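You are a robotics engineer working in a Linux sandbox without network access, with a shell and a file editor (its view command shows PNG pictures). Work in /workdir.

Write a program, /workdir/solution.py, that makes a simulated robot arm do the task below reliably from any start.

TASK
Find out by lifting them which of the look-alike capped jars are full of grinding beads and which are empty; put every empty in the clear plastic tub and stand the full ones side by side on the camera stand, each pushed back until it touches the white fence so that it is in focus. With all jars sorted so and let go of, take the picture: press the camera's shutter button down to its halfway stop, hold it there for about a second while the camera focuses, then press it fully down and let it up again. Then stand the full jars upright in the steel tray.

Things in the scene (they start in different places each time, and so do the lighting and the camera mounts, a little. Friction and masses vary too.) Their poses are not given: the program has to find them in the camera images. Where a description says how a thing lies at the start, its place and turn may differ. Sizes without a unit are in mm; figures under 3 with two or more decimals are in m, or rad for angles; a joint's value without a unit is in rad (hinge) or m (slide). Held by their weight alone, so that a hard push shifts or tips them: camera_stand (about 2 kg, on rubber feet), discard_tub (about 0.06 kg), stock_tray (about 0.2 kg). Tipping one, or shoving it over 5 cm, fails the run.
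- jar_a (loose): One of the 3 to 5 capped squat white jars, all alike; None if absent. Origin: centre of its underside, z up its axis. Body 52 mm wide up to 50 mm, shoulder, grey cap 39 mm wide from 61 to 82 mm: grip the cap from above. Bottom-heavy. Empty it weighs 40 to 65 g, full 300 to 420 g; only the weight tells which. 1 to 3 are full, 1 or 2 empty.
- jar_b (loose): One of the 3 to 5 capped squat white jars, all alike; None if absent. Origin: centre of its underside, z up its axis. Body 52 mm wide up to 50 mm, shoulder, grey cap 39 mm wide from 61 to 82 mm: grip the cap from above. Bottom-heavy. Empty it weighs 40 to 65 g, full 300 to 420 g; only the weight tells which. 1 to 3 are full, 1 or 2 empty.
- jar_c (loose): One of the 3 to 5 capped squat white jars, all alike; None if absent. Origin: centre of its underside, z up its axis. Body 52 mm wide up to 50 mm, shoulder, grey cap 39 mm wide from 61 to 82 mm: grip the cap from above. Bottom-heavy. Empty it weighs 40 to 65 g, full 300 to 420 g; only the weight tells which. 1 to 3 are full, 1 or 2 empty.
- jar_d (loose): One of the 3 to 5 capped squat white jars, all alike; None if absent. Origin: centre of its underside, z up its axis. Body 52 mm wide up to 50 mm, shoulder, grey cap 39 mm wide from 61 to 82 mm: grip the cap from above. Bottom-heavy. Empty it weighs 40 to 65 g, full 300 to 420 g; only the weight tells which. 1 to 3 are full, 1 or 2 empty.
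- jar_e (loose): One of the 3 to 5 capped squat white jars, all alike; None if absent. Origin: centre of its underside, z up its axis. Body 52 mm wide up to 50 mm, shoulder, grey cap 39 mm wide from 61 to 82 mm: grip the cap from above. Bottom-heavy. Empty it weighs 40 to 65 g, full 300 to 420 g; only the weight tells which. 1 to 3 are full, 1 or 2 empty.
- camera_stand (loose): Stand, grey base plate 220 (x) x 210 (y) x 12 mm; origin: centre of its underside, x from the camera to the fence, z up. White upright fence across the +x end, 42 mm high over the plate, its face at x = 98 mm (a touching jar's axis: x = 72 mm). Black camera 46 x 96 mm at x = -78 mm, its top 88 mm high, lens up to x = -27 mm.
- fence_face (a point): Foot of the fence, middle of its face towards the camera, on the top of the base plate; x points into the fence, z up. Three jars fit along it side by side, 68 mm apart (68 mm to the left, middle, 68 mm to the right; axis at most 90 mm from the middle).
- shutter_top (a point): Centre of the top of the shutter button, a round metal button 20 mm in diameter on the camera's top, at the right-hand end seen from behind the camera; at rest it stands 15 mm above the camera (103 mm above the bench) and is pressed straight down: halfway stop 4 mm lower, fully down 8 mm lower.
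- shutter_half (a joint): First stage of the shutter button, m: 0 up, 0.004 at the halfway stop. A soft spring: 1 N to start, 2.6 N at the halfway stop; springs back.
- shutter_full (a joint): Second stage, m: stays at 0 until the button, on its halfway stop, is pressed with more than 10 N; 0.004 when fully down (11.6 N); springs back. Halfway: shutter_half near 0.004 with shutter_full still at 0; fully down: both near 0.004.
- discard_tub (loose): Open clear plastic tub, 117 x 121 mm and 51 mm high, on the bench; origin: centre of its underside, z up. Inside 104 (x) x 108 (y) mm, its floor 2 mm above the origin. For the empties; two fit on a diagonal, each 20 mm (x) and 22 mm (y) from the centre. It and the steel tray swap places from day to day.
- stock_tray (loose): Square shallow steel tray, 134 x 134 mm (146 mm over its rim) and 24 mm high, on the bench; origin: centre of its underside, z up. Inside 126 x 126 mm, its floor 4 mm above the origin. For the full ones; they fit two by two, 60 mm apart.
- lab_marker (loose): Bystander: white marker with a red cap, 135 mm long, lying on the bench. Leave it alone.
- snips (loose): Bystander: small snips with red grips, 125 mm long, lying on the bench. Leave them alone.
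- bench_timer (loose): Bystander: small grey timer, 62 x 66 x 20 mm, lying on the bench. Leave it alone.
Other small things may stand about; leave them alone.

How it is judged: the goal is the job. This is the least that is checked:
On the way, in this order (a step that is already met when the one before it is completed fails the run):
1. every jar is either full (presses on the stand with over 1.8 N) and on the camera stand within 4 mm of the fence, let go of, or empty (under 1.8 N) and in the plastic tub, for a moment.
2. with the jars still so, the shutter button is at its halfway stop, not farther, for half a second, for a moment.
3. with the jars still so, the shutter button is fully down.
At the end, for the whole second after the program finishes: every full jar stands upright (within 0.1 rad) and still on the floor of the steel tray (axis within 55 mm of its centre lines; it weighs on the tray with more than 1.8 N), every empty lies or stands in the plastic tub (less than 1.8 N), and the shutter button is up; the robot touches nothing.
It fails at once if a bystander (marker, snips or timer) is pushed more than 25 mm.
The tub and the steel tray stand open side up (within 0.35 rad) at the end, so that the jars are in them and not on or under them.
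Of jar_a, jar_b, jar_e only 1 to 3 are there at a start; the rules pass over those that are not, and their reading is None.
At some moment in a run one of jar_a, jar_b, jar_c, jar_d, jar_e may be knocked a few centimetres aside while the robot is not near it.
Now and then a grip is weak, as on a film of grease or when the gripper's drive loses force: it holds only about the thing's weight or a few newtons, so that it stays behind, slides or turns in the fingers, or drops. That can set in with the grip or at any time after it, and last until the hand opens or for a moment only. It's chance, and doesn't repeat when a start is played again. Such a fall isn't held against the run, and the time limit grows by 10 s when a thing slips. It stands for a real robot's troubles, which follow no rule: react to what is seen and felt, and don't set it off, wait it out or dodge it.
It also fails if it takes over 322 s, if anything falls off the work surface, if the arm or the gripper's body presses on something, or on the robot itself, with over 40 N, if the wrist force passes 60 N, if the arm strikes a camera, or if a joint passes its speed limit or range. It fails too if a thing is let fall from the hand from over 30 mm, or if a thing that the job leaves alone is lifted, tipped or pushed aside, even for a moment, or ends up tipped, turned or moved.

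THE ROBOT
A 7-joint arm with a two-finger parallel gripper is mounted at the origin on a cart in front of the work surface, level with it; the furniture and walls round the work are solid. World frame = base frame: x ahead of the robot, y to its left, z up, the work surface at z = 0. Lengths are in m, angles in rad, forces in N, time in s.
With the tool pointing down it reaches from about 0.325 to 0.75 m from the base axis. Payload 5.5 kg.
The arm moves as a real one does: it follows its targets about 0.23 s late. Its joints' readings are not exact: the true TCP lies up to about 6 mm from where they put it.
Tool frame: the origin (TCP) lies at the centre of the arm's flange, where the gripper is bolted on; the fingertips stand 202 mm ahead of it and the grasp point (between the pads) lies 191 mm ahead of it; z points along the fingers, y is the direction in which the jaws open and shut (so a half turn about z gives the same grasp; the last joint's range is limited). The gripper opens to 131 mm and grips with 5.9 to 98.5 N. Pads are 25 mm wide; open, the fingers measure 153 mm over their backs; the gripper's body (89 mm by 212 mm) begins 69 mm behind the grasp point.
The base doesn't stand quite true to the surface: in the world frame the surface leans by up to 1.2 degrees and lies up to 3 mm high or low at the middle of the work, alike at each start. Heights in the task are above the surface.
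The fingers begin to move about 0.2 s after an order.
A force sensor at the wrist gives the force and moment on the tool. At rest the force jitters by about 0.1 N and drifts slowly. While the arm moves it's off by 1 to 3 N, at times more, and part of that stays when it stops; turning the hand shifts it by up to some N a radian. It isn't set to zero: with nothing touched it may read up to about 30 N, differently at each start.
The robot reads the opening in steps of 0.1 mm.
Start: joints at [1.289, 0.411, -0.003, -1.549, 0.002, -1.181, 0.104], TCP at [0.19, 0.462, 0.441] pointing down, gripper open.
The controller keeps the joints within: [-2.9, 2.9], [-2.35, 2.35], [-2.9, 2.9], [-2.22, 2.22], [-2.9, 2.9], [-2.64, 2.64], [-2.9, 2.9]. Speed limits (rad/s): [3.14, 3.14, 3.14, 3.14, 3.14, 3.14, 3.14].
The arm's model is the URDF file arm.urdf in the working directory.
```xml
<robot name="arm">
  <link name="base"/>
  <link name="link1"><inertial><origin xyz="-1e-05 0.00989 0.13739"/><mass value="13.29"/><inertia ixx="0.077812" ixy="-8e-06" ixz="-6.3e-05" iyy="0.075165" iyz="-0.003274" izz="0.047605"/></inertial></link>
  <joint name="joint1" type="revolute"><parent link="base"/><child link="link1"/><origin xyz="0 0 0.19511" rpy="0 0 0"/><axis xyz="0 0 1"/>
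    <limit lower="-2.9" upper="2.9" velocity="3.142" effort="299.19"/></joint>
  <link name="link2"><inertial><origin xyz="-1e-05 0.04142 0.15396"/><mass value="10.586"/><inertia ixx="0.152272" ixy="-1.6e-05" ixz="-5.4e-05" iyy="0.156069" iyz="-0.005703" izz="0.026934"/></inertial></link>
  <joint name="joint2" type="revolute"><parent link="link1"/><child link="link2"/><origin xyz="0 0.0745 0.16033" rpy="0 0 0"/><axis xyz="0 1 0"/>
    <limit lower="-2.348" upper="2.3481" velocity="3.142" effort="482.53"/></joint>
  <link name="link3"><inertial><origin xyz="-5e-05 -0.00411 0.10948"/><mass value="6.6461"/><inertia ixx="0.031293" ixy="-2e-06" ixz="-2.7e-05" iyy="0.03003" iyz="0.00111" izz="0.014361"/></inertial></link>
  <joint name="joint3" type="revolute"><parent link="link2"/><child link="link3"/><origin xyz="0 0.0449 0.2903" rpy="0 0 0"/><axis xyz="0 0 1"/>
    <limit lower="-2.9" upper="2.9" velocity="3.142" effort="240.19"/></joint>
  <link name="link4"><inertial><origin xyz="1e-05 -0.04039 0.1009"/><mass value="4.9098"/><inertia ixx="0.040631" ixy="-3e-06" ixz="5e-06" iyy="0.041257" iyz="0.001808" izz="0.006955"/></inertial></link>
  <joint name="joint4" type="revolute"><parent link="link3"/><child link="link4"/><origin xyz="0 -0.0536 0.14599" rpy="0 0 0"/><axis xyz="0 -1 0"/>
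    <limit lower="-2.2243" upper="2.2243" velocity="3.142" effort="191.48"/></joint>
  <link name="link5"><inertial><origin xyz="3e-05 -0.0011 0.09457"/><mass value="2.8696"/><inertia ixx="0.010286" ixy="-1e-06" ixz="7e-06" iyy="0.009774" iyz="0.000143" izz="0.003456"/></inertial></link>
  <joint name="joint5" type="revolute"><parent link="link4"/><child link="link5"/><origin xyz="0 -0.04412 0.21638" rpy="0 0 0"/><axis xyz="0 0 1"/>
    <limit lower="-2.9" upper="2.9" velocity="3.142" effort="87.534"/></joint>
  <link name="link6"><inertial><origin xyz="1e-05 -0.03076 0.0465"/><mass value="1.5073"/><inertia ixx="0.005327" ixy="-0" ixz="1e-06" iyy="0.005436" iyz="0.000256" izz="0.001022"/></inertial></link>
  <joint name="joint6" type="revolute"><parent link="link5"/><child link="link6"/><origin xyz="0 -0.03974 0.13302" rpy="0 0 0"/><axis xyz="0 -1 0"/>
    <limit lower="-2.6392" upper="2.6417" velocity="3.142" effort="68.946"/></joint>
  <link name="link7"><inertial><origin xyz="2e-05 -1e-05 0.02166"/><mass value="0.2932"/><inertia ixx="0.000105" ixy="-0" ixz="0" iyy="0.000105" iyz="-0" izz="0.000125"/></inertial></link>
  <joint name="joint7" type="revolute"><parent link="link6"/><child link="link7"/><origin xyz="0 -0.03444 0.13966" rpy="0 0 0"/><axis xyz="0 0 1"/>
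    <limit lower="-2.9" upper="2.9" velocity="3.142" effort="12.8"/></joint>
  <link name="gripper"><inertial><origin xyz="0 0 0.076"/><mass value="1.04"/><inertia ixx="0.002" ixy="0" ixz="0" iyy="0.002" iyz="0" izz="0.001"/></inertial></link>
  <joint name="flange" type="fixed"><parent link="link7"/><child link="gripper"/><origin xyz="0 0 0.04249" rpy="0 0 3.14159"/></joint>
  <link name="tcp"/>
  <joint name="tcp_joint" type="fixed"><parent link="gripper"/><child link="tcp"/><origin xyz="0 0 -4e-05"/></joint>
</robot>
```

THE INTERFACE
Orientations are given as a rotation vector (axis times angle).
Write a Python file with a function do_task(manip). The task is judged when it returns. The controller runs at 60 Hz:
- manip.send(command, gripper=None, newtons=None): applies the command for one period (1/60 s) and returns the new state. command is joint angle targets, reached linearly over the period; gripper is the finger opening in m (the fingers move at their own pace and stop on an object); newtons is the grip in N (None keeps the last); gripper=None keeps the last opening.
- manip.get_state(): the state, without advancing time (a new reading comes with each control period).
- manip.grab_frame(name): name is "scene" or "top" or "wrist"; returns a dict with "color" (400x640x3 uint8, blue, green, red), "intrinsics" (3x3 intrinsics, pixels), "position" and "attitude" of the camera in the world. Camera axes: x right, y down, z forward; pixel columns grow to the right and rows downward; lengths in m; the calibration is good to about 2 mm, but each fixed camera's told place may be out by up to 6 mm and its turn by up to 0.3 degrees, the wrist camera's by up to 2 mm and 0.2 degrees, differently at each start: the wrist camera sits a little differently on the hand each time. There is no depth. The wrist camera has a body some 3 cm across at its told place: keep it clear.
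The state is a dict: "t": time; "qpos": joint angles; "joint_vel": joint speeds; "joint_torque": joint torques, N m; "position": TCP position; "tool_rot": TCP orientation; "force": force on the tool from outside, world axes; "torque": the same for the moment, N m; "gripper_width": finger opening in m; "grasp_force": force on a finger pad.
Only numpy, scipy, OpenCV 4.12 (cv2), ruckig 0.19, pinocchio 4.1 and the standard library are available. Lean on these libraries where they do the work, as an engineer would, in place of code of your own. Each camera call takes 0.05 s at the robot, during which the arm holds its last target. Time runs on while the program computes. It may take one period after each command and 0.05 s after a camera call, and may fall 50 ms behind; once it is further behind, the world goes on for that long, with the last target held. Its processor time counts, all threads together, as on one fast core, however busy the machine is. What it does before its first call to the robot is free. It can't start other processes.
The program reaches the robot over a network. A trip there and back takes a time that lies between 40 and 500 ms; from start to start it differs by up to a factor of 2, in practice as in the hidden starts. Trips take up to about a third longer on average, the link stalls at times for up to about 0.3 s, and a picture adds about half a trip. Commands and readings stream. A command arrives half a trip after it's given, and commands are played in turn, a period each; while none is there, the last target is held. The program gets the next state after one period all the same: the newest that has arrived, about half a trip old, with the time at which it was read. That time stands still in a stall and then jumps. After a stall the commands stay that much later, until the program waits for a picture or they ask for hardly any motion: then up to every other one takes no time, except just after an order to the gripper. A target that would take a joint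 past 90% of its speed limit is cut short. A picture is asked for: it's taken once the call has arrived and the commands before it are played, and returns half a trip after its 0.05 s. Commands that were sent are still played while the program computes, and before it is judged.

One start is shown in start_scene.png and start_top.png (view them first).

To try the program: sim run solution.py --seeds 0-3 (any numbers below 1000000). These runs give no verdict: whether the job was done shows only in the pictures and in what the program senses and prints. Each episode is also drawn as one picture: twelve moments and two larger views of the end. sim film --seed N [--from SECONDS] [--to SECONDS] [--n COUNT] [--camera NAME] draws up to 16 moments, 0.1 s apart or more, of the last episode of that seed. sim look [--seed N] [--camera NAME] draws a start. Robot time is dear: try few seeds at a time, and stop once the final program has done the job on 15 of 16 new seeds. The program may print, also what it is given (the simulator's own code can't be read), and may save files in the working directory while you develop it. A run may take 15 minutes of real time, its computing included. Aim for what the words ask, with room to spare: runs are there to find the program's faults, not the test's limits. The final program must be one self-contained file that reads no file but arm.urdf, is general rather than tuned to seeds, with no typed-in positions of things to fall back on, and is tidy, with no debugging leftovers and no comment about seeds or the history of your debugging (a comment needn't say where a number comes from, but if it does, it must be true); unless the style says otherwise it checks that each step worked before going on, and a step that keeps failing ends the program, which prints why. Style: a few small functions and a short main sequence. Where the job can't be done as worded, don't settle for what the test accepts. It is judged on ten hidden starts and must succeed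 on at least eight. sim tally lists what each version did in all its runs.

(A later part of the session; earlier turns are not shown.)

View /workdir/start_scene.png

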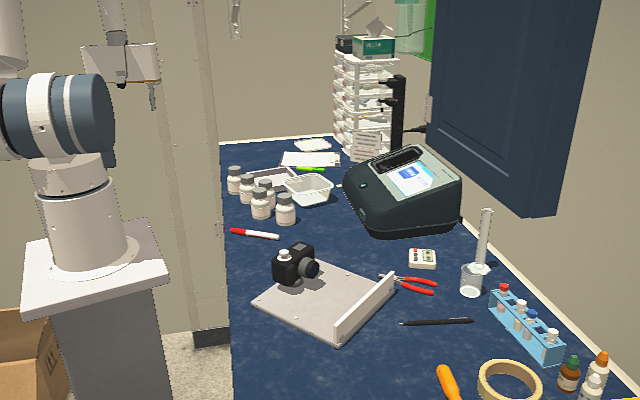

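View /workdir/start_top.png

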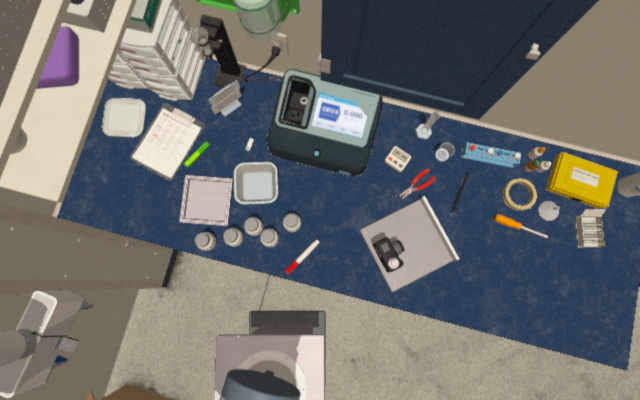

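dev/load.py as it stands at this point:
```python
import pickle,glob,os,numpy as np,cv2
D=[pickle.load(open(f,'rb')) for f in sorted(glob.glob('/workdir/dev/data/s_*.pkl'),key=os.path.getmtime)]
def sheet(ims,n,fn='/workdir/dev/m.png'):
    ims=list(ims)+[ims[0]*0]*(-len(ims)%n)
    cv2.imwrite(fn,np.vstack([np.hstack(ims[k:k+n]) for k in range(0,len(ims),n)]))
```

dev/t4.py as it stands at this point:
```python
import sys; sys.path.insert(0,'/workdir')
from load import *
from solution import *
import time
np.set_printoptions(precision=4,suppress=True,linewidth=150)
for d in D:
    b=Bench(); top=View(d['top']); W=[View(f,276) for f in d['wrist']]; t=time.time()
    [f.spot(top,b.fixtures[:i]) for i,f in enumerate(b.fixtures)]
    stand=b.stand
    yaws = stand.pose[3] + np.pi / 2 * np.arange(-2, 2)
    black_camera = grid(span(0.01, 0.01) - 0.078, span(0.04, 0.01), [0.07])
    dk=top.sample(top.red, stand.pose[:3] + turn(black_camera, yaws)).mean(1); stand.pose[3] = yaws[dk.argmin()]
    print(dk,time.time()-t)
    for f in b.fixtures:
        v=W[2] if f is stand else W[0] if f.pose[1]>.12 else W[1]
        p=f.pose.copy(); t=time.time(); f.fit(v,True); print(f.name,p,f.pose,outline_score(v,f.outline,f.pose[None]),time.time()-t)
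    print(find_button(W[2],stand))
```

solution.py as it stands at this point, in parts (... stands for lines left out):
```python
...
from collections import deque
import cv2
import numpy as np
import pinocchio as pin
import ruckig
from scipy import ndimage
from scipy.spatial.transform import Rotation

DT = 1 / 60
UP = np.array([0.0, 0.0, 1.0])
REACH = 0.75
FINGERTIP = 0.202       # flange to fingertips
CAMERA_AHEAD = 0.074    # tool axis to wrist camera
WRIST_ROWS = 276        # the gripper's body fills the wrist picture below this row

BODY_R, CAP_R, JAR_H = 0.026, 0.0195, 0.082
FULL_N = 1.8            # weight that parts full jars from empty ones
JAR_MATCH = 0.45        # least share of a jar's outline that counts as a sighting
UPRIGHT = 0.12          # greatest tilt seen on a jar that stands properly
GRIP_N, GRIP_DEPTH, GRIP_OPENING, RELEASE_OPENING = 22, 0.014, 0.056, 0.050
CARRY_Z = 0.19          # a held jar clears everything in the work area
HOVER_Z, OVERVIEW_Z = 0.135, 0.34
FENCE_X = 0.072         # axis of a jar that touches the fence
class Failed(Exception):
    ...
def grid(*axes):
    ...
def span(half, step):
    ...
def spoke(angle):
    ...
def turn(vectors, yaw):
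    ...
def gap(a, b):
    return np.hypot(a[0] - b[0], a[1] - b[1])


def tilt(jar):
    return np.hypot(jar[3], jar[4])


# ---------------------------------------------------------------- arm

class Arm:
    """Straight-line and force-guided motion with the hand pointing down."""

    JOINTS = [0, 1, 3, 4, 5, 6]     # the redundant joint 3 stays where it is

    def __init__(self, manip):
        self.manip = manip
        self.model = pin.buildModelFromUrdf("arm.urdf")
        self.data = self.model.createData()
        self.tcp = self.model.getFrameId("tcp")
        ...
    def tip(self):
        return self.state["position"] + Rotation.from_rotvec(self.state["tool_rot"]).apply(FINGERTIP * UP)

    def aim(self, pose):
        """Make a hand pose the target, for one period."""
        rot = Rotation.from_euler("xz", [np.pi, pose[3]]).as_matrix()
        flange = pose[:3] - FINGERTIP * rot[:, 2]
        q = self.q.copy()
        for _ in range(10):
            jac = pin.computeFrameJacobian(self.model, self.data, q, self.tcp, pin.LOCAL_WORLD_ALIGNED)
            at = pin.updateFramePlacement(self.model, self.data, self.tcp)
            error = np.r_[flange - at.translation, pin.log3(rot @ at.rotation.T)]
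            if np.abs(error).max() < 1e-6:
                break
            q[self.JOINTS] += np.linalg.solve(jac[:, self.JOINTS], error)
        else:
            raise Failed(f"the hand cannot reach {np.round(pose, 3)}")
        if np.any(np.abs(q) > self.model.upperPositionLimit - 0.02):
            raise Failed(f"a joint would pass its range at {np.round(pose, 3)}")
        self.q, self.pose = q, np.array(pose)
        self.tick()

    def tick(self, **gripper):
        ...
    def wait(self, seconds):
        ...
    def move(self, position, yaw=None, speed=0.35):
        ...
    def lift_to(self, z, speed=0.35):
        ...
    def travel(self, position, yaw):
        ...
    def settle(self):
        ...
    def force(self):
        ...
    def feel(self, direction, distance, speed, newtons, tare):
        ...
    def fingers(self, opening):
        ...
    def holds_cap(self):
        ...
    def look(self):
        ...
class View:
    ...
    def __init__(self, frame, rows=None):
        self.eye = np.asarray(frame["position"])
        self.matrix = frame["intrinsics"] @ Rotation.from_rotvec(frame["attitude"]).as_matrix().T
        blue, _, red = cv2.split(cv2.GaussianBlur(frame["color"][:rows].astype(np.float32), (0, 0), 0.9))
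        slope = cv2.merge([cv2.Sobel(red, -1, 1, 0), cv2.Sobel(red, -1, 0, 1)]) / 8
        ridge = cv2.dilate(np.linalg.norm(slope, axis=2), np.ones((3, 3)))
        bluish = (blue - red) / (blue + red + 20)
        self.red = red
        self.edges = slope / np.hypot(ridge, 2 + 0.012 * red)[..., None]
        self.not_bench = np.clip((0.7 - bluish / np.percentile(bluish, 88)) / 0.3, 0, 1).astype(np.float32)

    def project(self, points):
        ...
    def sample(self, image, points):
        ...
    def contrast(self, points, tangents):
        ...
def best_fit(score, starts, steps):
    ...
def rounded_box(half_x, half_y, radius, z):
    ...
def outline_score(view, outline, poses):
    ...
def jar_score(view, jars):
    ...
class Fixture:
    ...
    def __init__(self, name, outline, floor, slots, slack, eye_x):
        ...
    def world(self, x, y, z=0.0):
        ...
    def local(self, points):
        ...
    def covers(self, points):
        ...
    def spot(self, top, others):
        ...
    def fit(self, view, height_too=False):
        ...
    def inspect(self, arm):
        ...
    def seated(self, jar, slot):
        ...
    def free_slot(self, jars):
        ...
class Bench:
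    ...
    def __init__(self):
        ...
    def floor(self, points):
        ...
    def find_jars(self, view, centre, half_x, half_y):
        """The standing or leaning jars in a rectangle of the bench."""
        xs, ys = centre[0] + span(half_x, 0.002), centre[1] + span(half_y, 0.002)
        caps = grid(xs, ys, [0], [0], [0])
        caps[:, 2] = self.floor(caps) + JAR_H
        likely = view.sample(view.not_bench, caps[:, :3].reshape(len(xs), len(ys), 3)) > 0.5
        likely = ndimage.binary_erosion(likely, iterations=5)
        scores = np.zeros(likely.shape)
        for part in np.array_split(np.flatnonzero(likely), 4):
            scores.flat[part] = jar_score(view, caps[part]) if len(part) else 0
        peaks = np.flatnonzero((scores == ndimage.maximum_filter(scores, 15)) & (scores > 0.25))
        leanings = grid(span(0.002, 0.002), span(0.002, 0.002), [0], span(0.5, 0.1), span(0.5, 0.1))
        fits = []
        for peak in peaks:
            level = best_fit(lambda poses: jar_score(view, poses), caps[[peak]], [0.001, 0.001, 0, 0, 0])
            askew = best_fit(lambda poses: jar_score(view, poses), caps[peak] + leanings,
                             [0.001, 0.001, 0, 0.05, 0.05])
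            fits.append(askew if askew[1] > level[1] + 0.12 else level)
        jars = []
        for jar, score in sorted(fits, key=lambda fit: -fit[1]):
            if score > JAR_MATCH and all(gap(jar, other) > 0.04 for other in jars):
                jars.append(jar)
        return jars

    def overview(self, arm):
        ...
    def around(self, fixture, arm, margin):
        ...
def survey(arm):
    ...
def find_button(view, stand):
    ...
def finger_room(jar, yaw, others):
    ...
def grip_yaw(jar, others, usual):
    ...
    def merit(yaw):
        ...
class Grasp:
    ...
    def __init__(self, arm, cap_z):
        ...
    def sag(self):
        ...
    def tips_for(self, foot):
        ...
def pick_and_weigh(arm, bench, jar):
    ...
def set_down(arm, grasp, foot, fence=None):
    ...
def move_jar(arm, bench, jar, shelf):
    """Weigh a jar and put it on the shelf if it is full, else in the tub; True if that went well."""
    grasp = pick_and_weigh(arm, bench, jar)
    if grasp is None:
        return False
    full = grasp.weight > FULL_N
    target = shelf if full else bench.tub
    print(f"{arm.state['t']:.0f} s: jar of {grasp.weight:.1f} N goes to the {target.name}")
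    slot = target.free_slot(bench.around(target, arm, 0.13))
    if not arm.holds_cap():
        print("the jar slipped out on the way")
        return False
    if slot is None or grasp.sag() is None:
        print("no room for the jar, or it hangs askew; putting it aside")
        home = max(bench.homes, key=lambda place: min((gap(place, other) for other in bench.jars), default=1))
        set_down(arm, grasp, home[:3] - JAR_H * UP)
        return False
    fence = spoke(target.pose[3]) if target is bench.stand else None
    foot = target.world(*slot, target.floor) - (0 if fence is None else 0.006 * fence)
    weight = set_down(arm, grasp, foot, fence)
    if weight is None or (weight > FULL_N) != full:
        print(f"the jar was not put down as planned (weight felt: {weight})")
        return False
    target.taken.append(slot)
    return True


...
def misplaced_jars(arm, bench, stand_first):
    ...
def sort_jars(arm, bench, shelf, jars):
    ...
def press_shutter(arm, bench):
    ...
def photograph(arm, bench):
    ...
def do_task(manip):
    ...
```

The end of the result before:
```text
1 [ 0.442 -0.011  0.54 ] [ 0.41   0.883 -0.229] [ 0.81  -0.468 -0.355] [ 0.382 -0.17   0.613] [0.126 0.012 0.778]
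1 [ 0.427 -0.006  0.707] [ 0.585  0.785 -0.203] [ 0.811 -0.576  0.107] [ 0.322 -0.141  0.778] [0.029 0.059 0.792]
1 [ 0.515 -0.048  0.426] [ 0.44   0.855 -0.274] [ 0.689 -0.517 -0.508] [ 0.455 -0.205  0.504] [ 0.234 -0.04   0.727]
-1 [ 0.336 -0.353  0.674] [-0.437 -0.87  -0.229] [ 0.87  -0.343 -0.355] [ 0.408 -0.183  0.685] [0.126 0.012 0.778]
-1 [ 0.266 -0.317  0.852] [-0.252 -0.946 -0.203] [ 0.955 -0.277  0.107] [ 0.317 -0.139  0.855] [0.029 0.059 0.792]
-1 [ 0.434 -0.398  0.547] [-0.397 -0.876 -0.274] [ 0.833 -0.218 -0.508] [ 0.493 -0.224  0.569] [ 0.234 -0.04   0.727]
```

```bash
cd /workdir; sim run dev/p4.py --seeds 2; cd dev; python3 -c "
from load import *
F=pickle.load(open('p4.pkl','rb')); sheet([cv2.resize(f['color'],None,fx=1.5,fy=1.5,interpolation=cv2.INTER_CUBIC) for f in F],2)"
```

View /workdir/dev/m.png

```text
seed 2: ran (10.25 s)
  peaks (forces smoothed over 0.04 s; joint_speed as a share of its limit): {'wrist_N': 2.2, 'joint_speed': 0.36}
seed 2 drawn, picture: /workdir/pics/film_15_2.png
1 run
```

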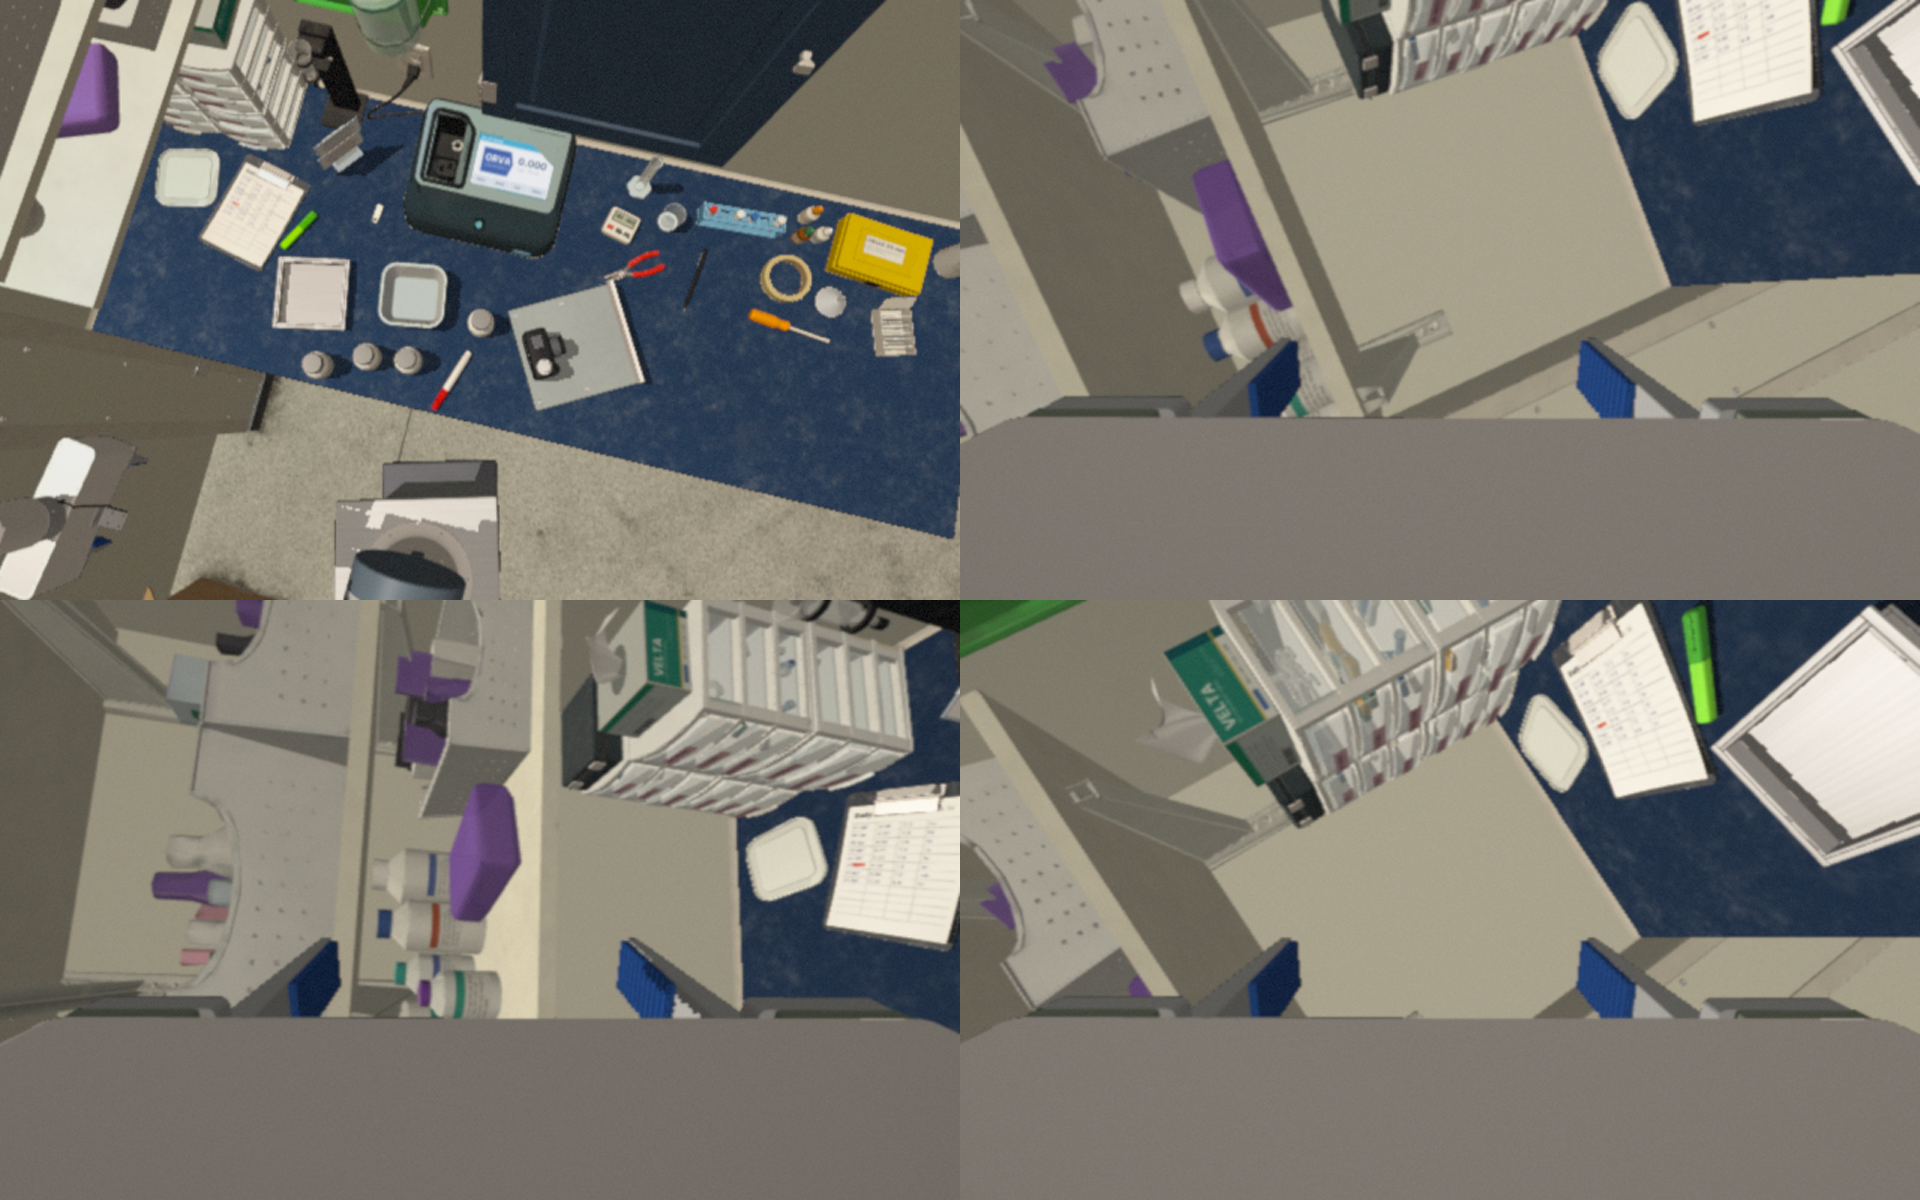

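```bash
cd /workdir/dev; python3 - <<'E'
from load import *
from scipy.spatial.transform import Rotation as R
import pinocchio as pin,sys
np.set_printoptions(precision=3,suppress=True,linewidth=150)
F=pickle.load(open('p4.pkl','rb'))
def ray(i,u):
    f=F[i];u=(np.array(u)-[960*(i%2),600*(i//2)])/1.5
    return R.from_rotvec(f['attitude']).apply(np.linalg.solve(f['intrinsics'],[*u,1]))
def line(obs):
    N=[];b=[]
    for i,p,q in obs:
        n=np.cross(ray(i,p),ray(i,q));n/=np.linalg.norm(n);N.append(n);b.append(n@F[i]['position'])
    N=np.array(N);b=np.array(b)
    for x in(.3,.45,.6,.8):
        r=np.linalg.lstsq(N[:,1:],b-N[:,0]*x);print(x,r[0],np.sqrt(r[1]))
line([(0,(197,0),(100,307)),(1,(1147,0),(1322,350)),(2,(533,600),(539,1015)),(3,(962,700),(1170,1015))])
line([(1,(1165,0),(1362,405)),(2,(547,600),(558,1015)),(3,(975,690),(1200,1015))])
for z in (.6,.62,.64,.66):
    r=ray(0,(93,307));p=F[0]['position'];print('corner',p+r*(z-p[2])/r[2])
sys.path.insert(0,'..');import os;os.chdir('..')
from solution import *
class M:
    def get_state(s): return dict(qpos=[1.289,0.411,-0.003,-1.549,0.002,-1.181,0.104],force=np.zeros(3),position=np.array([.19,.462,.441]),tool_rot=[-2.6079,-1.7496,0.002])
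    def send(s,q,**k): return s.get_state()
a=Arm(M())
for p in [a.pose[:3].copy(),(.496,.206,.21),(.45,.22,.2),(.415,.21,.2),(.6,.25,.07),(.6,.25,.13),(.6,.25,.16),(.42,.3,.135)]:
    a.move(p,0);pin.forwardKinematics(a.model,a.data,a.q);print(p,a.q,*[a.data.oMi[j].translation for j in (4,5,6)])
E
python3 -c "
from load import *
i=cv2.imread('../pics/film_14_2.png')[675:,600:]; j=cv2.imread('../pics/film_2_0.png'); print(j.shape)
F,L=pickle.load(open('p1.pkl','rb')); sheet([cv2.resize(x,(960,600),interpolation=cv2.INTER_CUBIC) for x in (F[4][1]['top']['color'],F[-1][1]['scene']['color'],F[-1][1]['top']['color'],F[1][1]['top']['color'])],2)"
```

View /workdir/dev/m.png

```text
0.3 [0.38  0.559] [0.013]
0.45 [0.342 0.562] [0.009]
0.6 [0.303 0.564] [0.006]
0.8 [0.252 0.567] [0.008]
0.3 [0.384 0.542] [0.001]
0.45 [0.347 0.545] [0.003]
0.6 [0.311 0.549] [0.004]
0.8 [0.262 0.554] [0.006]
corner [0.457 0.323 0.6  ]
corner [0.454 0.312 0.62 ]
corner [0.451 0.3   0.64 ]
corner [0.447 0.289 0.66 ]
[0.19  0.462 0.239] [ 1.289  0.41  -0.003 -1.55   0.001 -1.182  1.285] [-0.015  0.185  0.756] [0.084 0.365 0.674] [0.157 0.472 0.623]
(0.496, 0.206, 0.21) [ 0.494  0.516 -0.003 -1.47   0.002 -1.155  0.49 ] [0.158 0.16  0.735] [0.354 0.214 0.648] [0.48  0.236 0.594]
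(0.45, 0.22, 0.2) [ 0.562  0.451 -0.003 -1.609  0.001 -1.082  0.558] [0.126 0.157 0.748] [0.311 0.221 0.647] [0.432 0.249 0.584]
(0.415, 0.21, 0.2) [ 0.584  0.378 -0.003 -1.723  0.001 -1.04   0.58 ] [0.098 0.144 0.761] [0.278 0.209 0.651] [0.396 0.239 0.584]
(0.6, 0.25, 0.07) [ 0.477  0.906 -0.003 -1.175  0.003 -1.06   0.474] [0.275 0.216 0.625] [0.463 0.263 0.519] [0.584 0.281 0.454]
(0.6, 0.25, 0.13) [ 0.477  0.84  -0.003 -1.12   0.002 -1.181  0.474] [0.258 0.208 0.647] [0.457 0.26  0.565] [0.584 0.281 0.514]
(0.6, 0.25, 0.16) [ 0.477  0.813 -0.003 -1.082  0.002 -1.247  0.474] [0.251 0.204 0.655] [0.454 0.258 0.586] [0.584 0.281 0.544]
(0.42, 0.3, 0.135) [ 0.724  0.56  -0.003 -1.642  0.002 -0.94   0.72 ] [0.13  0.203 0.725] [0.29  0.285 0.598] [0.397 0.326 0.519]
(1125, 1200, 3)
```

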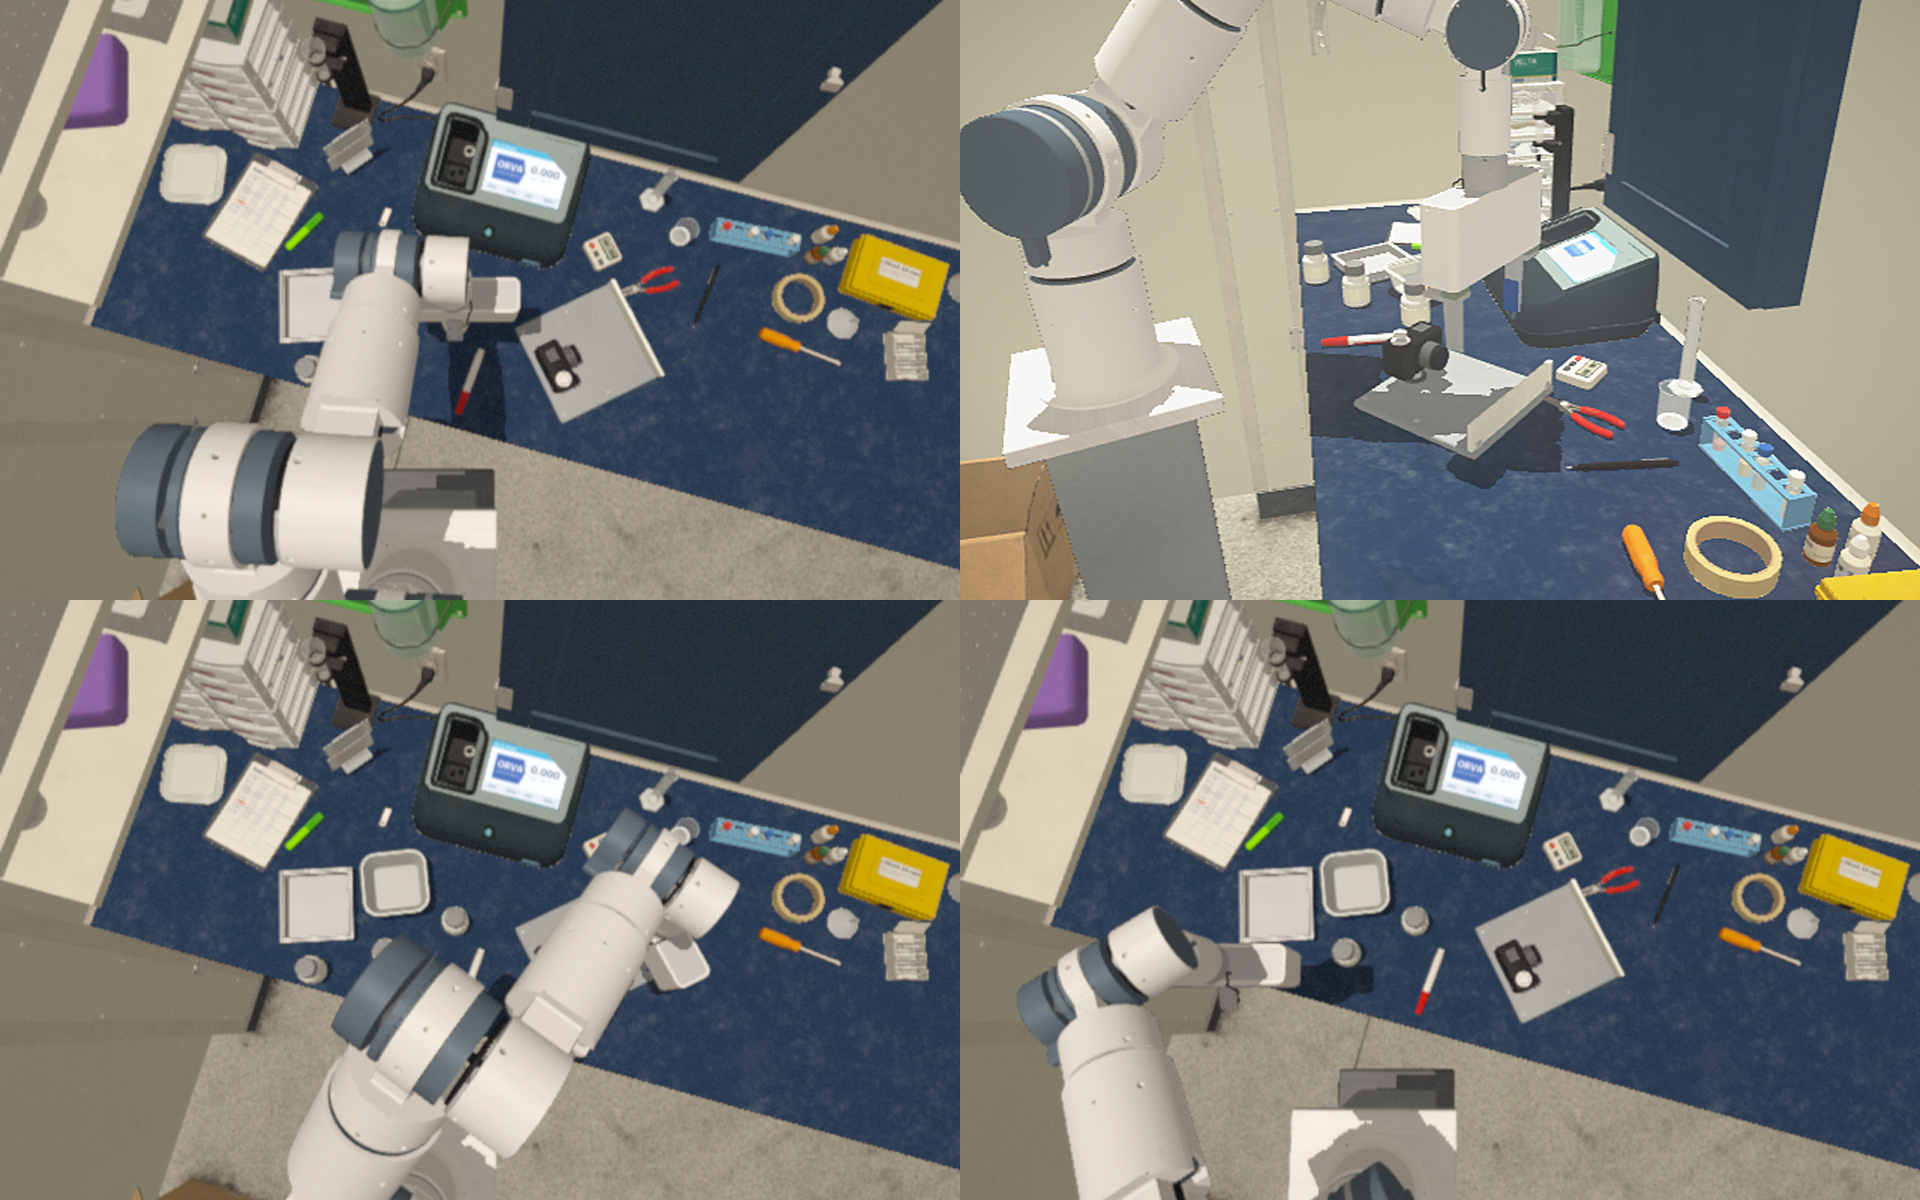

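```bash
cd /workdir; cat > dev/clear.py <<'E'
import pinocchio as pin,numpy as np
from scipy.spatial.transform import Rotation as R
np.set_printoptions(precision=3,suppress=True,linewidth=170)
m=pin.buildModelFromUrdf('arm.urdf');d=m.createData();tcp=m.getFrameId('tcp')
C=np.array([.463,.342,0]);N=np.array([.247,.969,0]);E=np.array([.969,-.247,0])
def cyl(axis,a,b,r):
    t=np.linspace(0,6.283,24)[:-1];P=[]
    for h in np.linspace(a,b,12):
        P.append(np.c_[r*np.cos(t),0*t+h,r*np.sin(t)] if axis=='y' else np.c_[r*np.cos(t),r*np.sin(t),0*t+h])
    return np.vstack(P)
parts=[(6,cyl('y',-.066,.107,.045)),(5,cyl('z',-.2,.09,.055)),(4,cyl('y',-.09,.15,.07)),(7,cyl('z',-.14,.04,.033))]
def clear(q):
    pin.forwardKinematics(m,d,q);o=[]
    for j,P in parts:
        W=P@d.oMi[j].rotation.T+d.oMi[j].translation
        v=np.c_[-(W-C)@N,-(W-C)@E,.545-W[:,2]]
        o.append((np.linalg.norm(np.maximum(v,0),axis=1)+np.minimum(v.max(1),0)).min())
    return np.array(o)
def ik(p,yaw,q3,lean):
    rot=R.from_rotvec(E*lean).as_matrix()@R.from_euler('xz',[np.pi,yaw]).as_matrix();f=p-.202*rot[:,2]
    q=np.array([np.arctan2(p[1],p[0])-.4*q3,.7,q3,-1.5,0,-1.1,0.]);J_=[0,1,3,4,5,6]
    for _ in range(60):
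        J=pin.computeFrameJacobian(m,d,q,tcp,pin.LOCAL_WORLD_ALIGNED);T=pin.updateFramePlacement(m,d,tcp)
        e=np.r_[f-T.translation,pin.log3(rot@T.rotation.T)];q[J_]+=.5*np.linalg.solve(J[:,J_],e)
    return q
if __name__=='__main__':
  print(clear(ik(np.array([.496,.207,.212]),0,0,0)),clear(ik(np.array([.45,.22,.2]),0,0,0)),clear(ik(np.array([.415,.21,.2]),0,0,0)))
  for q3 in (0,.6,.9,1.2,1.5):
    print('q3',q3)
    for xy in [(.552,.25),(.60,.21),(.45,.30),(.47,.225)]:
        print(xy,'across %.3f'%(-(np.r_[xy,0]-C)@N),[(z,[int(1000*clear(ik(np.r_[xy,z],0,q3,l)).min()) for l in (0,.1,.2)]) for z in (.07,.1,.13,.19)])
    for p in [(.55,.25,.19),(.40,.05,.34),(.38,0,.07),(.63,.05,.07),(.57,-.37,.08),(.42,-.45,.08),(.36,-.26,.1)]:
        q=ik(np.array(p),0,q3,0);pin.forwardKinematics(m,d,q);print('   ',p,q,d.oMi[4].translation)
E
python3 dev/clear.py
```

```text
[-0.002  0.063  0.285  0.09 ] [0.031 0.089 0.315 0.089] [0.068 0.122 0.344 0.107]
q3 0
(0.552, 0.25) across 0.067 [(0.07, [19, 36, 39]), (0.1, [2, 6, 17]), (0.13, [-14, -16, 5]), (0.19, [-47, -32, 1])]
(0.6, 0.21) across 0.094 [(0.07, [35, 39, 53]), (0.1, [15, 12, 38]), (0.13, [-14, -1, 28]), (0.19, [-42, -9, 25])]
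(0.45, 0.3) across 0.044 [(0.07, [50, 58, 67]), (0.1, [27, 41, 50]), (0.13, [7, 25, 39]), (0.19, [-1, 19, 39])]
(0.47, 0.225) across 0.112 [(0.07, [56, 59, 69]), (0.1, [38, 38, 55]), (0.13, [19, 26, 47]), (0.19, [12, 24, 46])]
    (0.55, 0.25, 0.19) [ 0.514  0.679  0.    -1.245 -0.    -1.218  0.514] [0.206 0.192 0.695]
    (0.4, 0.05, 0.34) [ 0.255  0.129  0.    -1.626 -0.    -1.387  0.255] [0.038 0.078 0.788]
    (0.38, 0, 0.07) [ 0.139  0.447  0.    -2.127 -0.    -0.567  0.139] [0.178 0.091 0.749]
    (0.63, 0.05, 0.07) [ 0.162  0.867  0.    -1.258 -0.    -1.017  0.162] [0.318 0.119 0.638]
    (0.57, -0.37, 0.08) [-0.498  0.962  0.    -1.024 -0.    -1.156 -0.498] [ 0.346 -0.113  0.605]
    (0.42, -0.45, 0.08) [-0.734  0.821  0.    -1.32  -0.    -1.    -0.734] [ 0.281 -0.165  0.653]
    (0.36, -0.26, 0.1) [-0.507  0.487  0.    -1.91  -0.    -0.745 -0.507] [ 0.21  -0.042  0.741]
q3 0.6
(0.552, 0.25) across 0.067 [(0.07, [40, 50, 63]), (0.1, [17, 21, 40]), (0.13, [-5, 2, 24]), (0.19, [-27, -13, 17])]
(0.6, 0.21) across 0.094 [(0.07, [49, 56, 74]), (0.1, [19, 31, 55]), (0.13, [-5, 14, 43]), (0.19, [-26, 6, 38])]
(0.45, 0.3) across 0.044 [(0.07, [56, 76, 101]), (0.1, [29, 54, 80]), (0.13, [8, 38, 65]), (0.19, [0, 29, 57])]
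(0.47, 0.225) across 0.112 [(0.07, [84, 102, 111]), (0.1, [61, 80, 90]), (0.13, [44, 64, 77]), (0.19, [34, 55, 68])]
    (0.55, 0.25, 0.19) [ 0.131  0.545  0.6   -1.494 -0.319 -1.202  0.778] [0.24  0.107 0.713]
    (0.4, 0.05, 0.34) [-0.31  -0.033  0.6   -1.798  0.019 -1.371  0.286] [0.038 0.067 0.792]
    (0.38, 0, 0.07) [-0.345  0.31   0.6   -2.37  -0.343 -0.539  0.529] [0.178 0.016 0.762]
    (0.63, 0.05, 0.07) [-0.211  0.742  0.6   -1.536 -0.467 -1.011  0.518] [0.326 0.007 0.657]
    (0.57, -0.37, 0.08) [-0.829  0.83   0.6   -1.311 -0.476 -1.142 -0.185] [ 0.287 -0.202  0.628]
    (0.42, -0.45, 0.08) [-1.119  0.696  0.6   -1.593 -0.447 -0.993 -0.379] [ 0.2   -0.24   0.671]
    (0.36, -0.26, 0.1) [-0.976  0.352  0.6   -2.146 -0.299 -0.724 -0.179] [ 0.163 -0.106  0.754]
q3 0.9
(0.552, 0.25) across 0.067 [(0.07, [53, 65, 83]), (0.1, [24, 37, 58]), (0.13, [0, 14, 40]), (0.19, [-17, 0, 29])]
(0.6, 0.21) across 0.094 [(0.07, [55, 70, 91]), (0.1, [27, 46, 71]), (0.13, [2, 29, 57]), (0.19, [-13, 17, 49])]
(0.45, 0.3) across 0.044 [(0.07, [56, 79, 109]), (0.1, [30, 58, 89]), (0.13, [9, 42, 74]), (0.19, [0, 33, 63])]
(0.47, 0.225) across 0.112 [(0.07, [92, 117, 140]), (0.1, [71, 96, 116]), (0.13, [54, 79, 98]), (0.19, [42, 66, 81])]
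    (0.55, 0.25, 0.19) [-0.076  0.528  0.9   -1.605 -0.434 -1.222  0.909] [0.262 0.066 0.711]
    (0.4, 0.05, 0.34) [-0.62  -0.127  0.9   -1.864  0.102 -1.358  0.255] [0.039 0.078 0.794]
    (0.38, 0, 0.07) [-0.574  0.278  0.9   -2.469 -0.432 -0.539  0.684] [ 0.181 -0.015  0.763]
    (0.63, 0.05, 0.07) [-0.411  0.748  0.9   -1.656 -0.655 -1.066  0.69 ] [ 0.335 -0.052  0.647]
    (0.57, -0.37, 0.08) [-1.015  0.832  0.9   -1.439 -0.672 -1.195 -0.027] [ 0.258 -0.253  0.618]
    (0.42, -0.45, 0.08) [-1.323  0.7    0.9   -1.711 -0.623 -1.043 -0.209] [ 0.16  -0.282  0.662]
    (0.36, -0.26, 0.1) [-1.206  0.324  0.9   -2.244 -0.384 -0.729 -0.04 ] [ 0.144 -0.136  0.756]
q3 1.2
(0.552, 0.25) across 0.067 [(0.07, [62, 83, 109]), (0.1, [35, 58, 82]), (0.13, [12, 37, 61]), (0.19, [-5, 17, 44])]
(0.6, 0.21) across 0.094 [(0.07, [66, 87, 112]), (0.1, [40, 64, 91]), (0.13, [18, 46, 75]), (0.19, [1, 32, 63])]
(0.45, 0.3) across 0.044 [(0.07, [54, 77, 108]), (0.1, [29, 59, 93]), (0.13, [9, 44, 79]), (0.19, [0, 35, 68])]
(0.47, 0.225) across 0.112 [(0.07, [98, 128, 161]), (0.1, [78, 109, 137]), (0.13, [63, 93, 118]), (0.19, [51, 76, 95])]
    (0.55, 0.25, 0.19) [-0.272  0.556  1.2   -1.698 -0.541 -1.269  1.047] [0.289 0.023 0.7  ]
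    (0.4, 0.05, 0.34) [-0.981 -0.279  1.2   -1.901  0.266 -1.352  0.146] [0.043 0.115 0.789]
    (0.38, 0, 0.07) [-0.786  0.266  1.2   -2.55  -0.49  -0.547  0.829] [ 0.186 -0.045  0.763]
    (0.63, 0.05, 0.07) [-0.596  0.816  1.2   -1.753 -0.826 -1.177  0.852] [ 0.347 -0.115  0.618]
    (0.57, -0.37, 0.08) [-1.188  0.897  1.2   -1.542 -0.856 -1.303  0.122] [ 0.232 -0.308  0.589]
    (0.42, -0.45, 0.08) [-1.512  0.762  1.2   -1.806 -0.784 -1.146 -0.045] [ 0.119 -0.331  0.636]
    (0.36, -0.26, 0.1) [-1.422  0.323  1.2   -2.325 -0.45  -0.747  0.1  ] [ 0.126 -0.169  0.753]
q3 1.5
(0.552, 0.25) across 0.067 [(0.07, [66, 94, 128]), (0.1, [45, 76, 108]), (0.13, [25, 57, 88]), (0.19, [9, 39, 66])]
(0.6, 0.21) across 0.094 [(0.07, [79, 105, 135]), (0.1, [54, 83, 114]), (0.13, [35, 66, 98]), (0.19, [19, 51, 82])]
(0.45, 0.3) across 0.044 [(0.07, [52, 74, 104]), (0.1, [26, 54, 89]), (0.13, [5, 41, 80]), (0.19, [0, 37, 73])]
(0.47, 0.225) across 0.112 [(0.07, [95, 128, 165]), (0.1, [80, 117, 152]), (0.13, [71, 104, 135]), (0.19, [59, 88, 109])]
    (0.55, 0.25, 0.19) [-0.436  0.649  1.5   -1.771 -0.663 -1.369  1.201] [ 0.327 -0.025  0.671]
    (0.4, 0.05, 0.34) [ 2.622 -0.955  1.5   -4.997 11.606 -4.606  3.919] [ 0.225 -0.262  0.651]
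    (0.38, 0, 0.07) [-0.981  0.28   1.5   -2.615 -0.534 -0.572  0.977] [ 0.192 -0.079  0.76 ]
    (0.63, 0.05, 0.07) [-0.742  0.968  1.5   -1.82  -0.993 -1.373  0.996] [ 0.365 -0.178  0.559]
    (0.57, -0.37, 0.08) [-1.321  1.039  1.5   -1.613 -1.04  -1.489  0.25 ] [ 0.212 -0.362  0.531]
    (0.42, -0.45, 0.08) [-1.664  0.909  1.5   -1.874 -0.944 -1.332  0.108] [ 0.08  -0.386  0.581]
    (0.36, -0.26, 0.1) [-1.621  0.362  1.5   -2.391 -0.518 -0.794  0.254] [ 0.105 -0.21   0.745]
```

```bash
cd /workdir; python3 - <<'E'
s=open('solution.py').read()
def rep(a,b,n=1):
    global s
    assert s.count(a)>=1,a
    s=s.replace(a,b)
rep('''WRIST_ROWS = 276 ''','''WRIST_ROWS = 276 ''')
rep('''
BODY_R, CAP_R''','''SHELF_CORNER, SHELF_YAW = np.array([0.463, 0.342, 0.0]), -0.25  # wall shelf at the wrist's height

BODY_R, CAP_R''')
rep('''# ---------------------------------------------------------------- arm

class Arm:''','''def ramp(value, start, end):
    return np.clip((value - start) / (end - start), 0, 1)


# ---------------------------------------------------------------- arm

def posture(position):
    """Elbow swing (joint 3) and lean of the hand that keep the wrist off the wall shelf."""
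    along, across, _ = turn(position - SHELF_CORNER, -SHELF_YAW)
    distance = np.hypot(min(along, 0), min(across, 0))
    swing = 1.1 * ramp(distance, 0.29, 0.09) * ramp(np.hypot(*position[:2]), 0.42, 0.58)
    lean = 0.17 * ramp(distance, 0.17, 0.07) * ramp(position[2], 0.095, 0.17)
    return swing, Rotation.from_rotvec(lean * spoke(SHELF_YAW))


class Arm:''')
rep('''    JOINTS = [0, 1, 3, 4, 5, 6]     # the redundant joint 3 stays where it is
''','''    JOINTS = [0, 1, 3, 4, 5, 6]     # joint 3 is set by posture()
    PIVOT = JAR_H - GRIP_DEPTH      # the hand leans about a held jar's foot, this far past the fingertips
''')
rep('''        return self.state["position"] + Rotation.from_rotvec(self.state["tool_rot"]).apply(FINGERTIP * UP)
''','''        pointing = Rotation.from_rotvec(self.state["tool_rot"]).apply(UP)
        return self.state["position"] + (FINGERTIP + self.PIVOT) * pointing + self.PIVOT * UP
''')
rep('''        rot = Rotation.from_euler("xz", [np.pi, pose[3]]).as_matrix()
        flange = pose[:3] - FINGERTIP * rot[:, 2]
        q = self.q.copy()
''','''        q = self.q.copy()
        q[2], lean = posture(pose[:3])
        rot = (lean * Rotation.from_euler("xz", [np.pi, pose[3]])).as_matrix()
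        flange = pose[:3] - self.PIVOT * UP - (FINGERTIP + self.PIVOT) * rot[:, 2]
''')
rep('''        self.not_bench = np.clip((0.7 - bluish / np.percentile(bluish, 88)) / 0.3, 0, 1).astype(np.float32)
''','''        bluish /= np.percentile(bluish, 88)
        self.not_blue = ramp(bluish, 0.7, 0.4)
        self.not_bench = self.not_blue * ramp(red / np.median(red[bluish > 0.6]), 1.4, 2.0)
''')
rep("likely = view.sample(view.not_bench,","likely = view.sample(view.not_blue,")
rep('''    if slot is None or grasp.sag() is None:
        print("no room for the jar, or it hangs askew; putting it aside")''','''    if slot is None:
        print("no room for the jar yet; putting it aside")''')
open('solution.py','w').write(s)
E
cat > dev/t6.py <<'E'
import sys; sys.path[:0]=['/workdir','/workdir/dev']
from solution import *
from clear import clear
class M:
    def __init__(s): s.Q=[]
    def get_state(s): return dict(qpos=[1.289,0.411,-0.003,-1.549,0.002,-1.181,0.104],force=np.zeros(3),position=np.array([.19,.462,.441]),tool_rot=[-2.6079,-1.7496,0.002])
    def send(s,q,**k): s.Q.append(q.copy()); return s.get_state()
m=M();a=Arm(m)
for p in [(.50,.225,.21),(.41,.06,.34),(.45,.31,.135),(.45,.31,.068),(.475,.225,.19),(.555,.255,.068),(.47,-.35,.19),(.6,.21,.068),(.39,.25,.068),(.42,.06,.34),(.36,0,.068),(.63,.08,.068),(.40,.2,.068),(.5,.29,.068),(.57,-.37,.08),(.35,-.26,.1),(.47,.24,.19)]:
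    n=len(m.Q)
    try: a.travel(p,0)
    except Failed as e: print(e)
    Q=np.array(m.Q[max(n-1,0):]); print(p,'T %.1f'%(len(Q)/60),'clear %.3f'%min(clear(q).min() for q in Q),'vmax',np.abs(np.diff(Q,axis=0)).max(0)*60,'q4 %.2f'%Q[:,3].min())
print(m.Q[0])
E
python3 dev/t6.py; cd dev; python3 t4.py
```

```text
(0.5, 0.225, 0.21) T 1.4 clear 0.045 vmax [2.463 0.691 1.494 1.039 0.673 0.933 1.26 ] q4 -1.93
(0.41, 0.06, 0.34) T 1.0 clear 0.042 vmax [1.643 0.434 2.197 0.785 0.71  0.959 1.201] q4 -1.82
(0.45, 0.31, 0.135) T 1.8 clear 0.035 vmax [1.727 0.516 2.39  1.031 0.84  1.132 1.089] q4 -1.98
(0.45, 0.31, 0.068) T 1.5 clear 0.027 vmax [0.505 0.905 0.    0.302 1.246 0.472 1.206] q4 -1.98
(0.475, 0.225, 0.19) T 1.6 clear 0.027 vmax [0.555 0.905 0.939 0.46  1.246 0.473 1.206] q4 -1.98
(0.555, 0.255, 0.068) T 1.6 clear 0.024 vmax [1.683 0.865 2.224 0.503 1.178 0.609 1.009] q4 -1.88
(0.47, -0.35, 0.19) T 3.1 clear 0.024 vmax [1.782 0.865 2.722 0.832 1.178 0.609 1.49 ] q4 -1.83
(0.6, 0.21, 0.068) T 3.0 clear 0.030 vmax [1.184 0.701 2.291 0.532 1.103 0.353 1.542] q4 -1.70
(0.39, 0.25, 0.068) T 2.8 clear 0.030 vmax [1.786 0.767 2.045 0.87  1.142 0.614 0.773] q4 -1.99
(0.42, 0.06, 0.34) T 1.9 clear 0.089 vmax [0.628 0.661 0.678 0.744 0.561 1.081 0.932] q4 -1.99
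(0.36, 0, 0.068) T 1.8 clear 0.139 vmax [0.264 0.599 0.009 1.041 0.002 1.028 0.264] q4 -2.19
(0.63, 0.08, 0.068) T 3.0 clear 0.073 vmax [0.823 0.71  1.471 1.13  0.869 0.943 0.707] q4 -2.19
(0.4, 0.2, 0.068) T 2.9 clear 0.045 vmax [1.182 0.694 0.85  1.245 0.548 0.718 0.594] q4 -1.98
(0.5, 0.29, 0.068) T 2.5 clear 0.026 vmax [2.608 0.947 3.221 0.474 1.281 0.718 1.223] q4 -1.98
(0.57, -0.37, 0.08) T 4.0 clear 0.026 vmax [1.389 0.947 2.159 0.918 1.281 0.647 1.263] q4 -1.94
(0.35, -0.26, 0.1) T 2.7 clear 0.306 vmax [0.035 0.866 0.    1.589 0.    0.728 0.035] q4 -1.93
(0.47, 0.24, 0.19) T 2.7 clear 0.057 vmax [1.23  0.389 1.749 0.443 0.586 0.677 1.176] q4 -1.93
[ 1.287  0.409  0.    -1.551 -0.    -1.181  0.105]
[169.344   94.1539 168.4685 164.3591] 0.5162985324859619
camera stand [ 0.447  -0.318   0.     -1.3362] [ 0.446  -0.323  -0.006  -1.3399] [0.7819] 0.21528053283691406
tub [ 0.558  -0.003   0.     -0.1254] [ 0.553  -0.0015 -0.0005 -0.1104] [0.9647] 0.22209906578063965
tray [ 0.57    0.21    0.     -0.0654] [ 0.5648  0.2093  0.0025 -0.0729] [0.9591] 0.12551665306091309
[-0.0783 -0.0282  0.103 ]
[187.6981 117.6572 196.8314 140.6257] 0.49207043647766113
camera stand [ 0.477  -0.321   0.     -1.2762] [ 0.4795 -0.3045 -0.006  -1.2837] [0.7366] 0.15199708938598633
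tub [ 0.558   0.204   0.     -0.1254] [ 0.5605  0.2095  0.     -0.1179] [0.9627] 0.2266979217529297
tray [ 0.561  -0.045   0.     -0.0654] [ 0.568  -0.0427  0.     -0.0579] [0.9559] 0.1213829517364502
[-0.0781 -0.0282  0.103 ]
[182.9502 121.4819 187.1754 164.1756] 0.5313901901245117
camera stand [ 0.432  -0.366   0.     -1.2162] [ 0.4285 -0.3442 -0.0045 -1.2012] [0.7674] 0.14567828178405762
tub [ 0.558  -0.078   0.     -0.0654] [ 0.5615 -0.069   0.     -0.0841] [0.9617] 0.22314977645874023
tray [0.552  0.198  0.     0.0546] [ 0.5535  0.2075  0.0025 -0.0004] [0.9598] 0.11936020851135254
[-0.0781 -0.0287  0.103 ]
[205.676  112.8176 209.2097 161.8163] 0.49889159202575684
camera stand [ 0.453  -0.279   0.     -1.0962] [ 0.456  -0.2647 -0.0075 -1.1074] [0.704] 0.12171506881713867
tub [ 0.588   0.048   0.     -0.1254] [ 0.596   0.0518 -0.003  -0.1066] [0.8497] 0.17796659469604492
tray [ 0.567   0.207   0.     -0.0654] [ 0.5718  0.2113  0.0005 -0.0291] [0.9626] 0.11318111419677734
[-0.0764 -0.0288  0.103 ]
[195.9376 118.2358 198.1062 145.7089] 0.48505330085754395
camera stand [ 0.447  -0.312   0.     -1.1562] [ 0.4443 -0.29   -0.0045 -1.1449] [0.7974] 0.12607645988464355
tub [ 0.573   0.201   0.     -0.0054] [ 0.5725  0.2063  0.001  -0.0341] [0.967] 0.17397665977478027
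tray [ 0.582   0.045   0.     -0.0654] [ 0.5855  0.0498  0.0025 -0.0541] [0.9589] 0.13040542602539062
[-0.0781 -0.0282  0.103 ]
[194.153  120.0465 194.8959 155.2794] 0.513756275177002
camera stand [ 0.459  -0.315   0.     -1.3362] [ 0.4585 -0.2937 -0.0035 -1.3324] [0.727] 0.1393277645111084
tub [ 0.561   0.207   0.     -0.0054] [0.5608 0.214  0.0025 0.0096] [0.968] 0.22503113746643066
tray [0.603  0.039  0.     0.0546] [0.6035 0.0428 0.0025 0.0221] [0.6997] 0.12909889221191406
[-0.0782 -0.0279  0.103 ]
[188.87   112.9926 191.8959 137.416 ] 0.6154286861419678
camera stand [ 0.441  -0.327   0.     -1.2762] [ 0.4388 -0.3065 -0.0045 -1.3012] [0.7675] 0.1531050205230713
tub [0.603  0.048  0.     0.0546] [0.6028 0.0503 0.0005 0.0759] [0.7248] 0.21155858039855957
tray [ 0.558   0.21    0.     -0.0654] [ 0.5583  0.212   0.0025 -0.0441] [0.9591] 0.1520709991455078
[-0.078 -0.029  0.103]
[186.7384 111.8126 187.678  134.2401] 0.5599167346954346
camera stand [ 0.45   -0.318   0.     -1.1562] [ 0.437  -0.3032 -0.005  -1.1412] [0.744] 0.14268803596496582
tub [0.576  0.225  0.     0.1146] [0.5683 0.2253 0.0015 0.0996] [0.9473] 0.2318568229675293
tray [ 0.591   0.048   0.     -0.1254] [ 0.585   0.0485  0.002  -0.0929] [0.8707] 0.1428842544555664
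[-0.0785 -0.0278  0.103 ]
[164.847  114.8301 172.4759 144.2787] 0.5930085182189941
camera stand [ 0.456  -0.315   0.     -1.1562] [ 0.4533 -0.2977 -0.006  -1.1524] [0.7939] 0.15268611907958984
tub [0.543  0.213  0.     0.0546] [0.541  0.2155 0.     0.0871] [0.9612] 0.20516324043273926
tray [ 0.591   0.054   0.     -0.0654] [ 0.5895  0.057   0.001  -0.0179] [0.9301] 0.14337968826293945
[-0.0778 -0.0285  0.103 ]
[156.1576  87.0299 146.6183 158.9338] 0.6157886981964111
camera stand [ 0.402  -0.294   0.     -1.3362] [ 0.4128 -0.2987 -0.005  -1.3549] [0.785] 0.16853737831115723
tub [ 0.54    0.198   0.     -0.0654] [ 0.546   0.2015  0.     -0.0904] [0.966] 0.2511632442474365
tray [0.588  0.012  0.     0.0546] [0.596  0.0135 0.0015 0.0034] [0.8549] 0.13871026039123535
[-0.0769 -0.0278  0.103 ]
```

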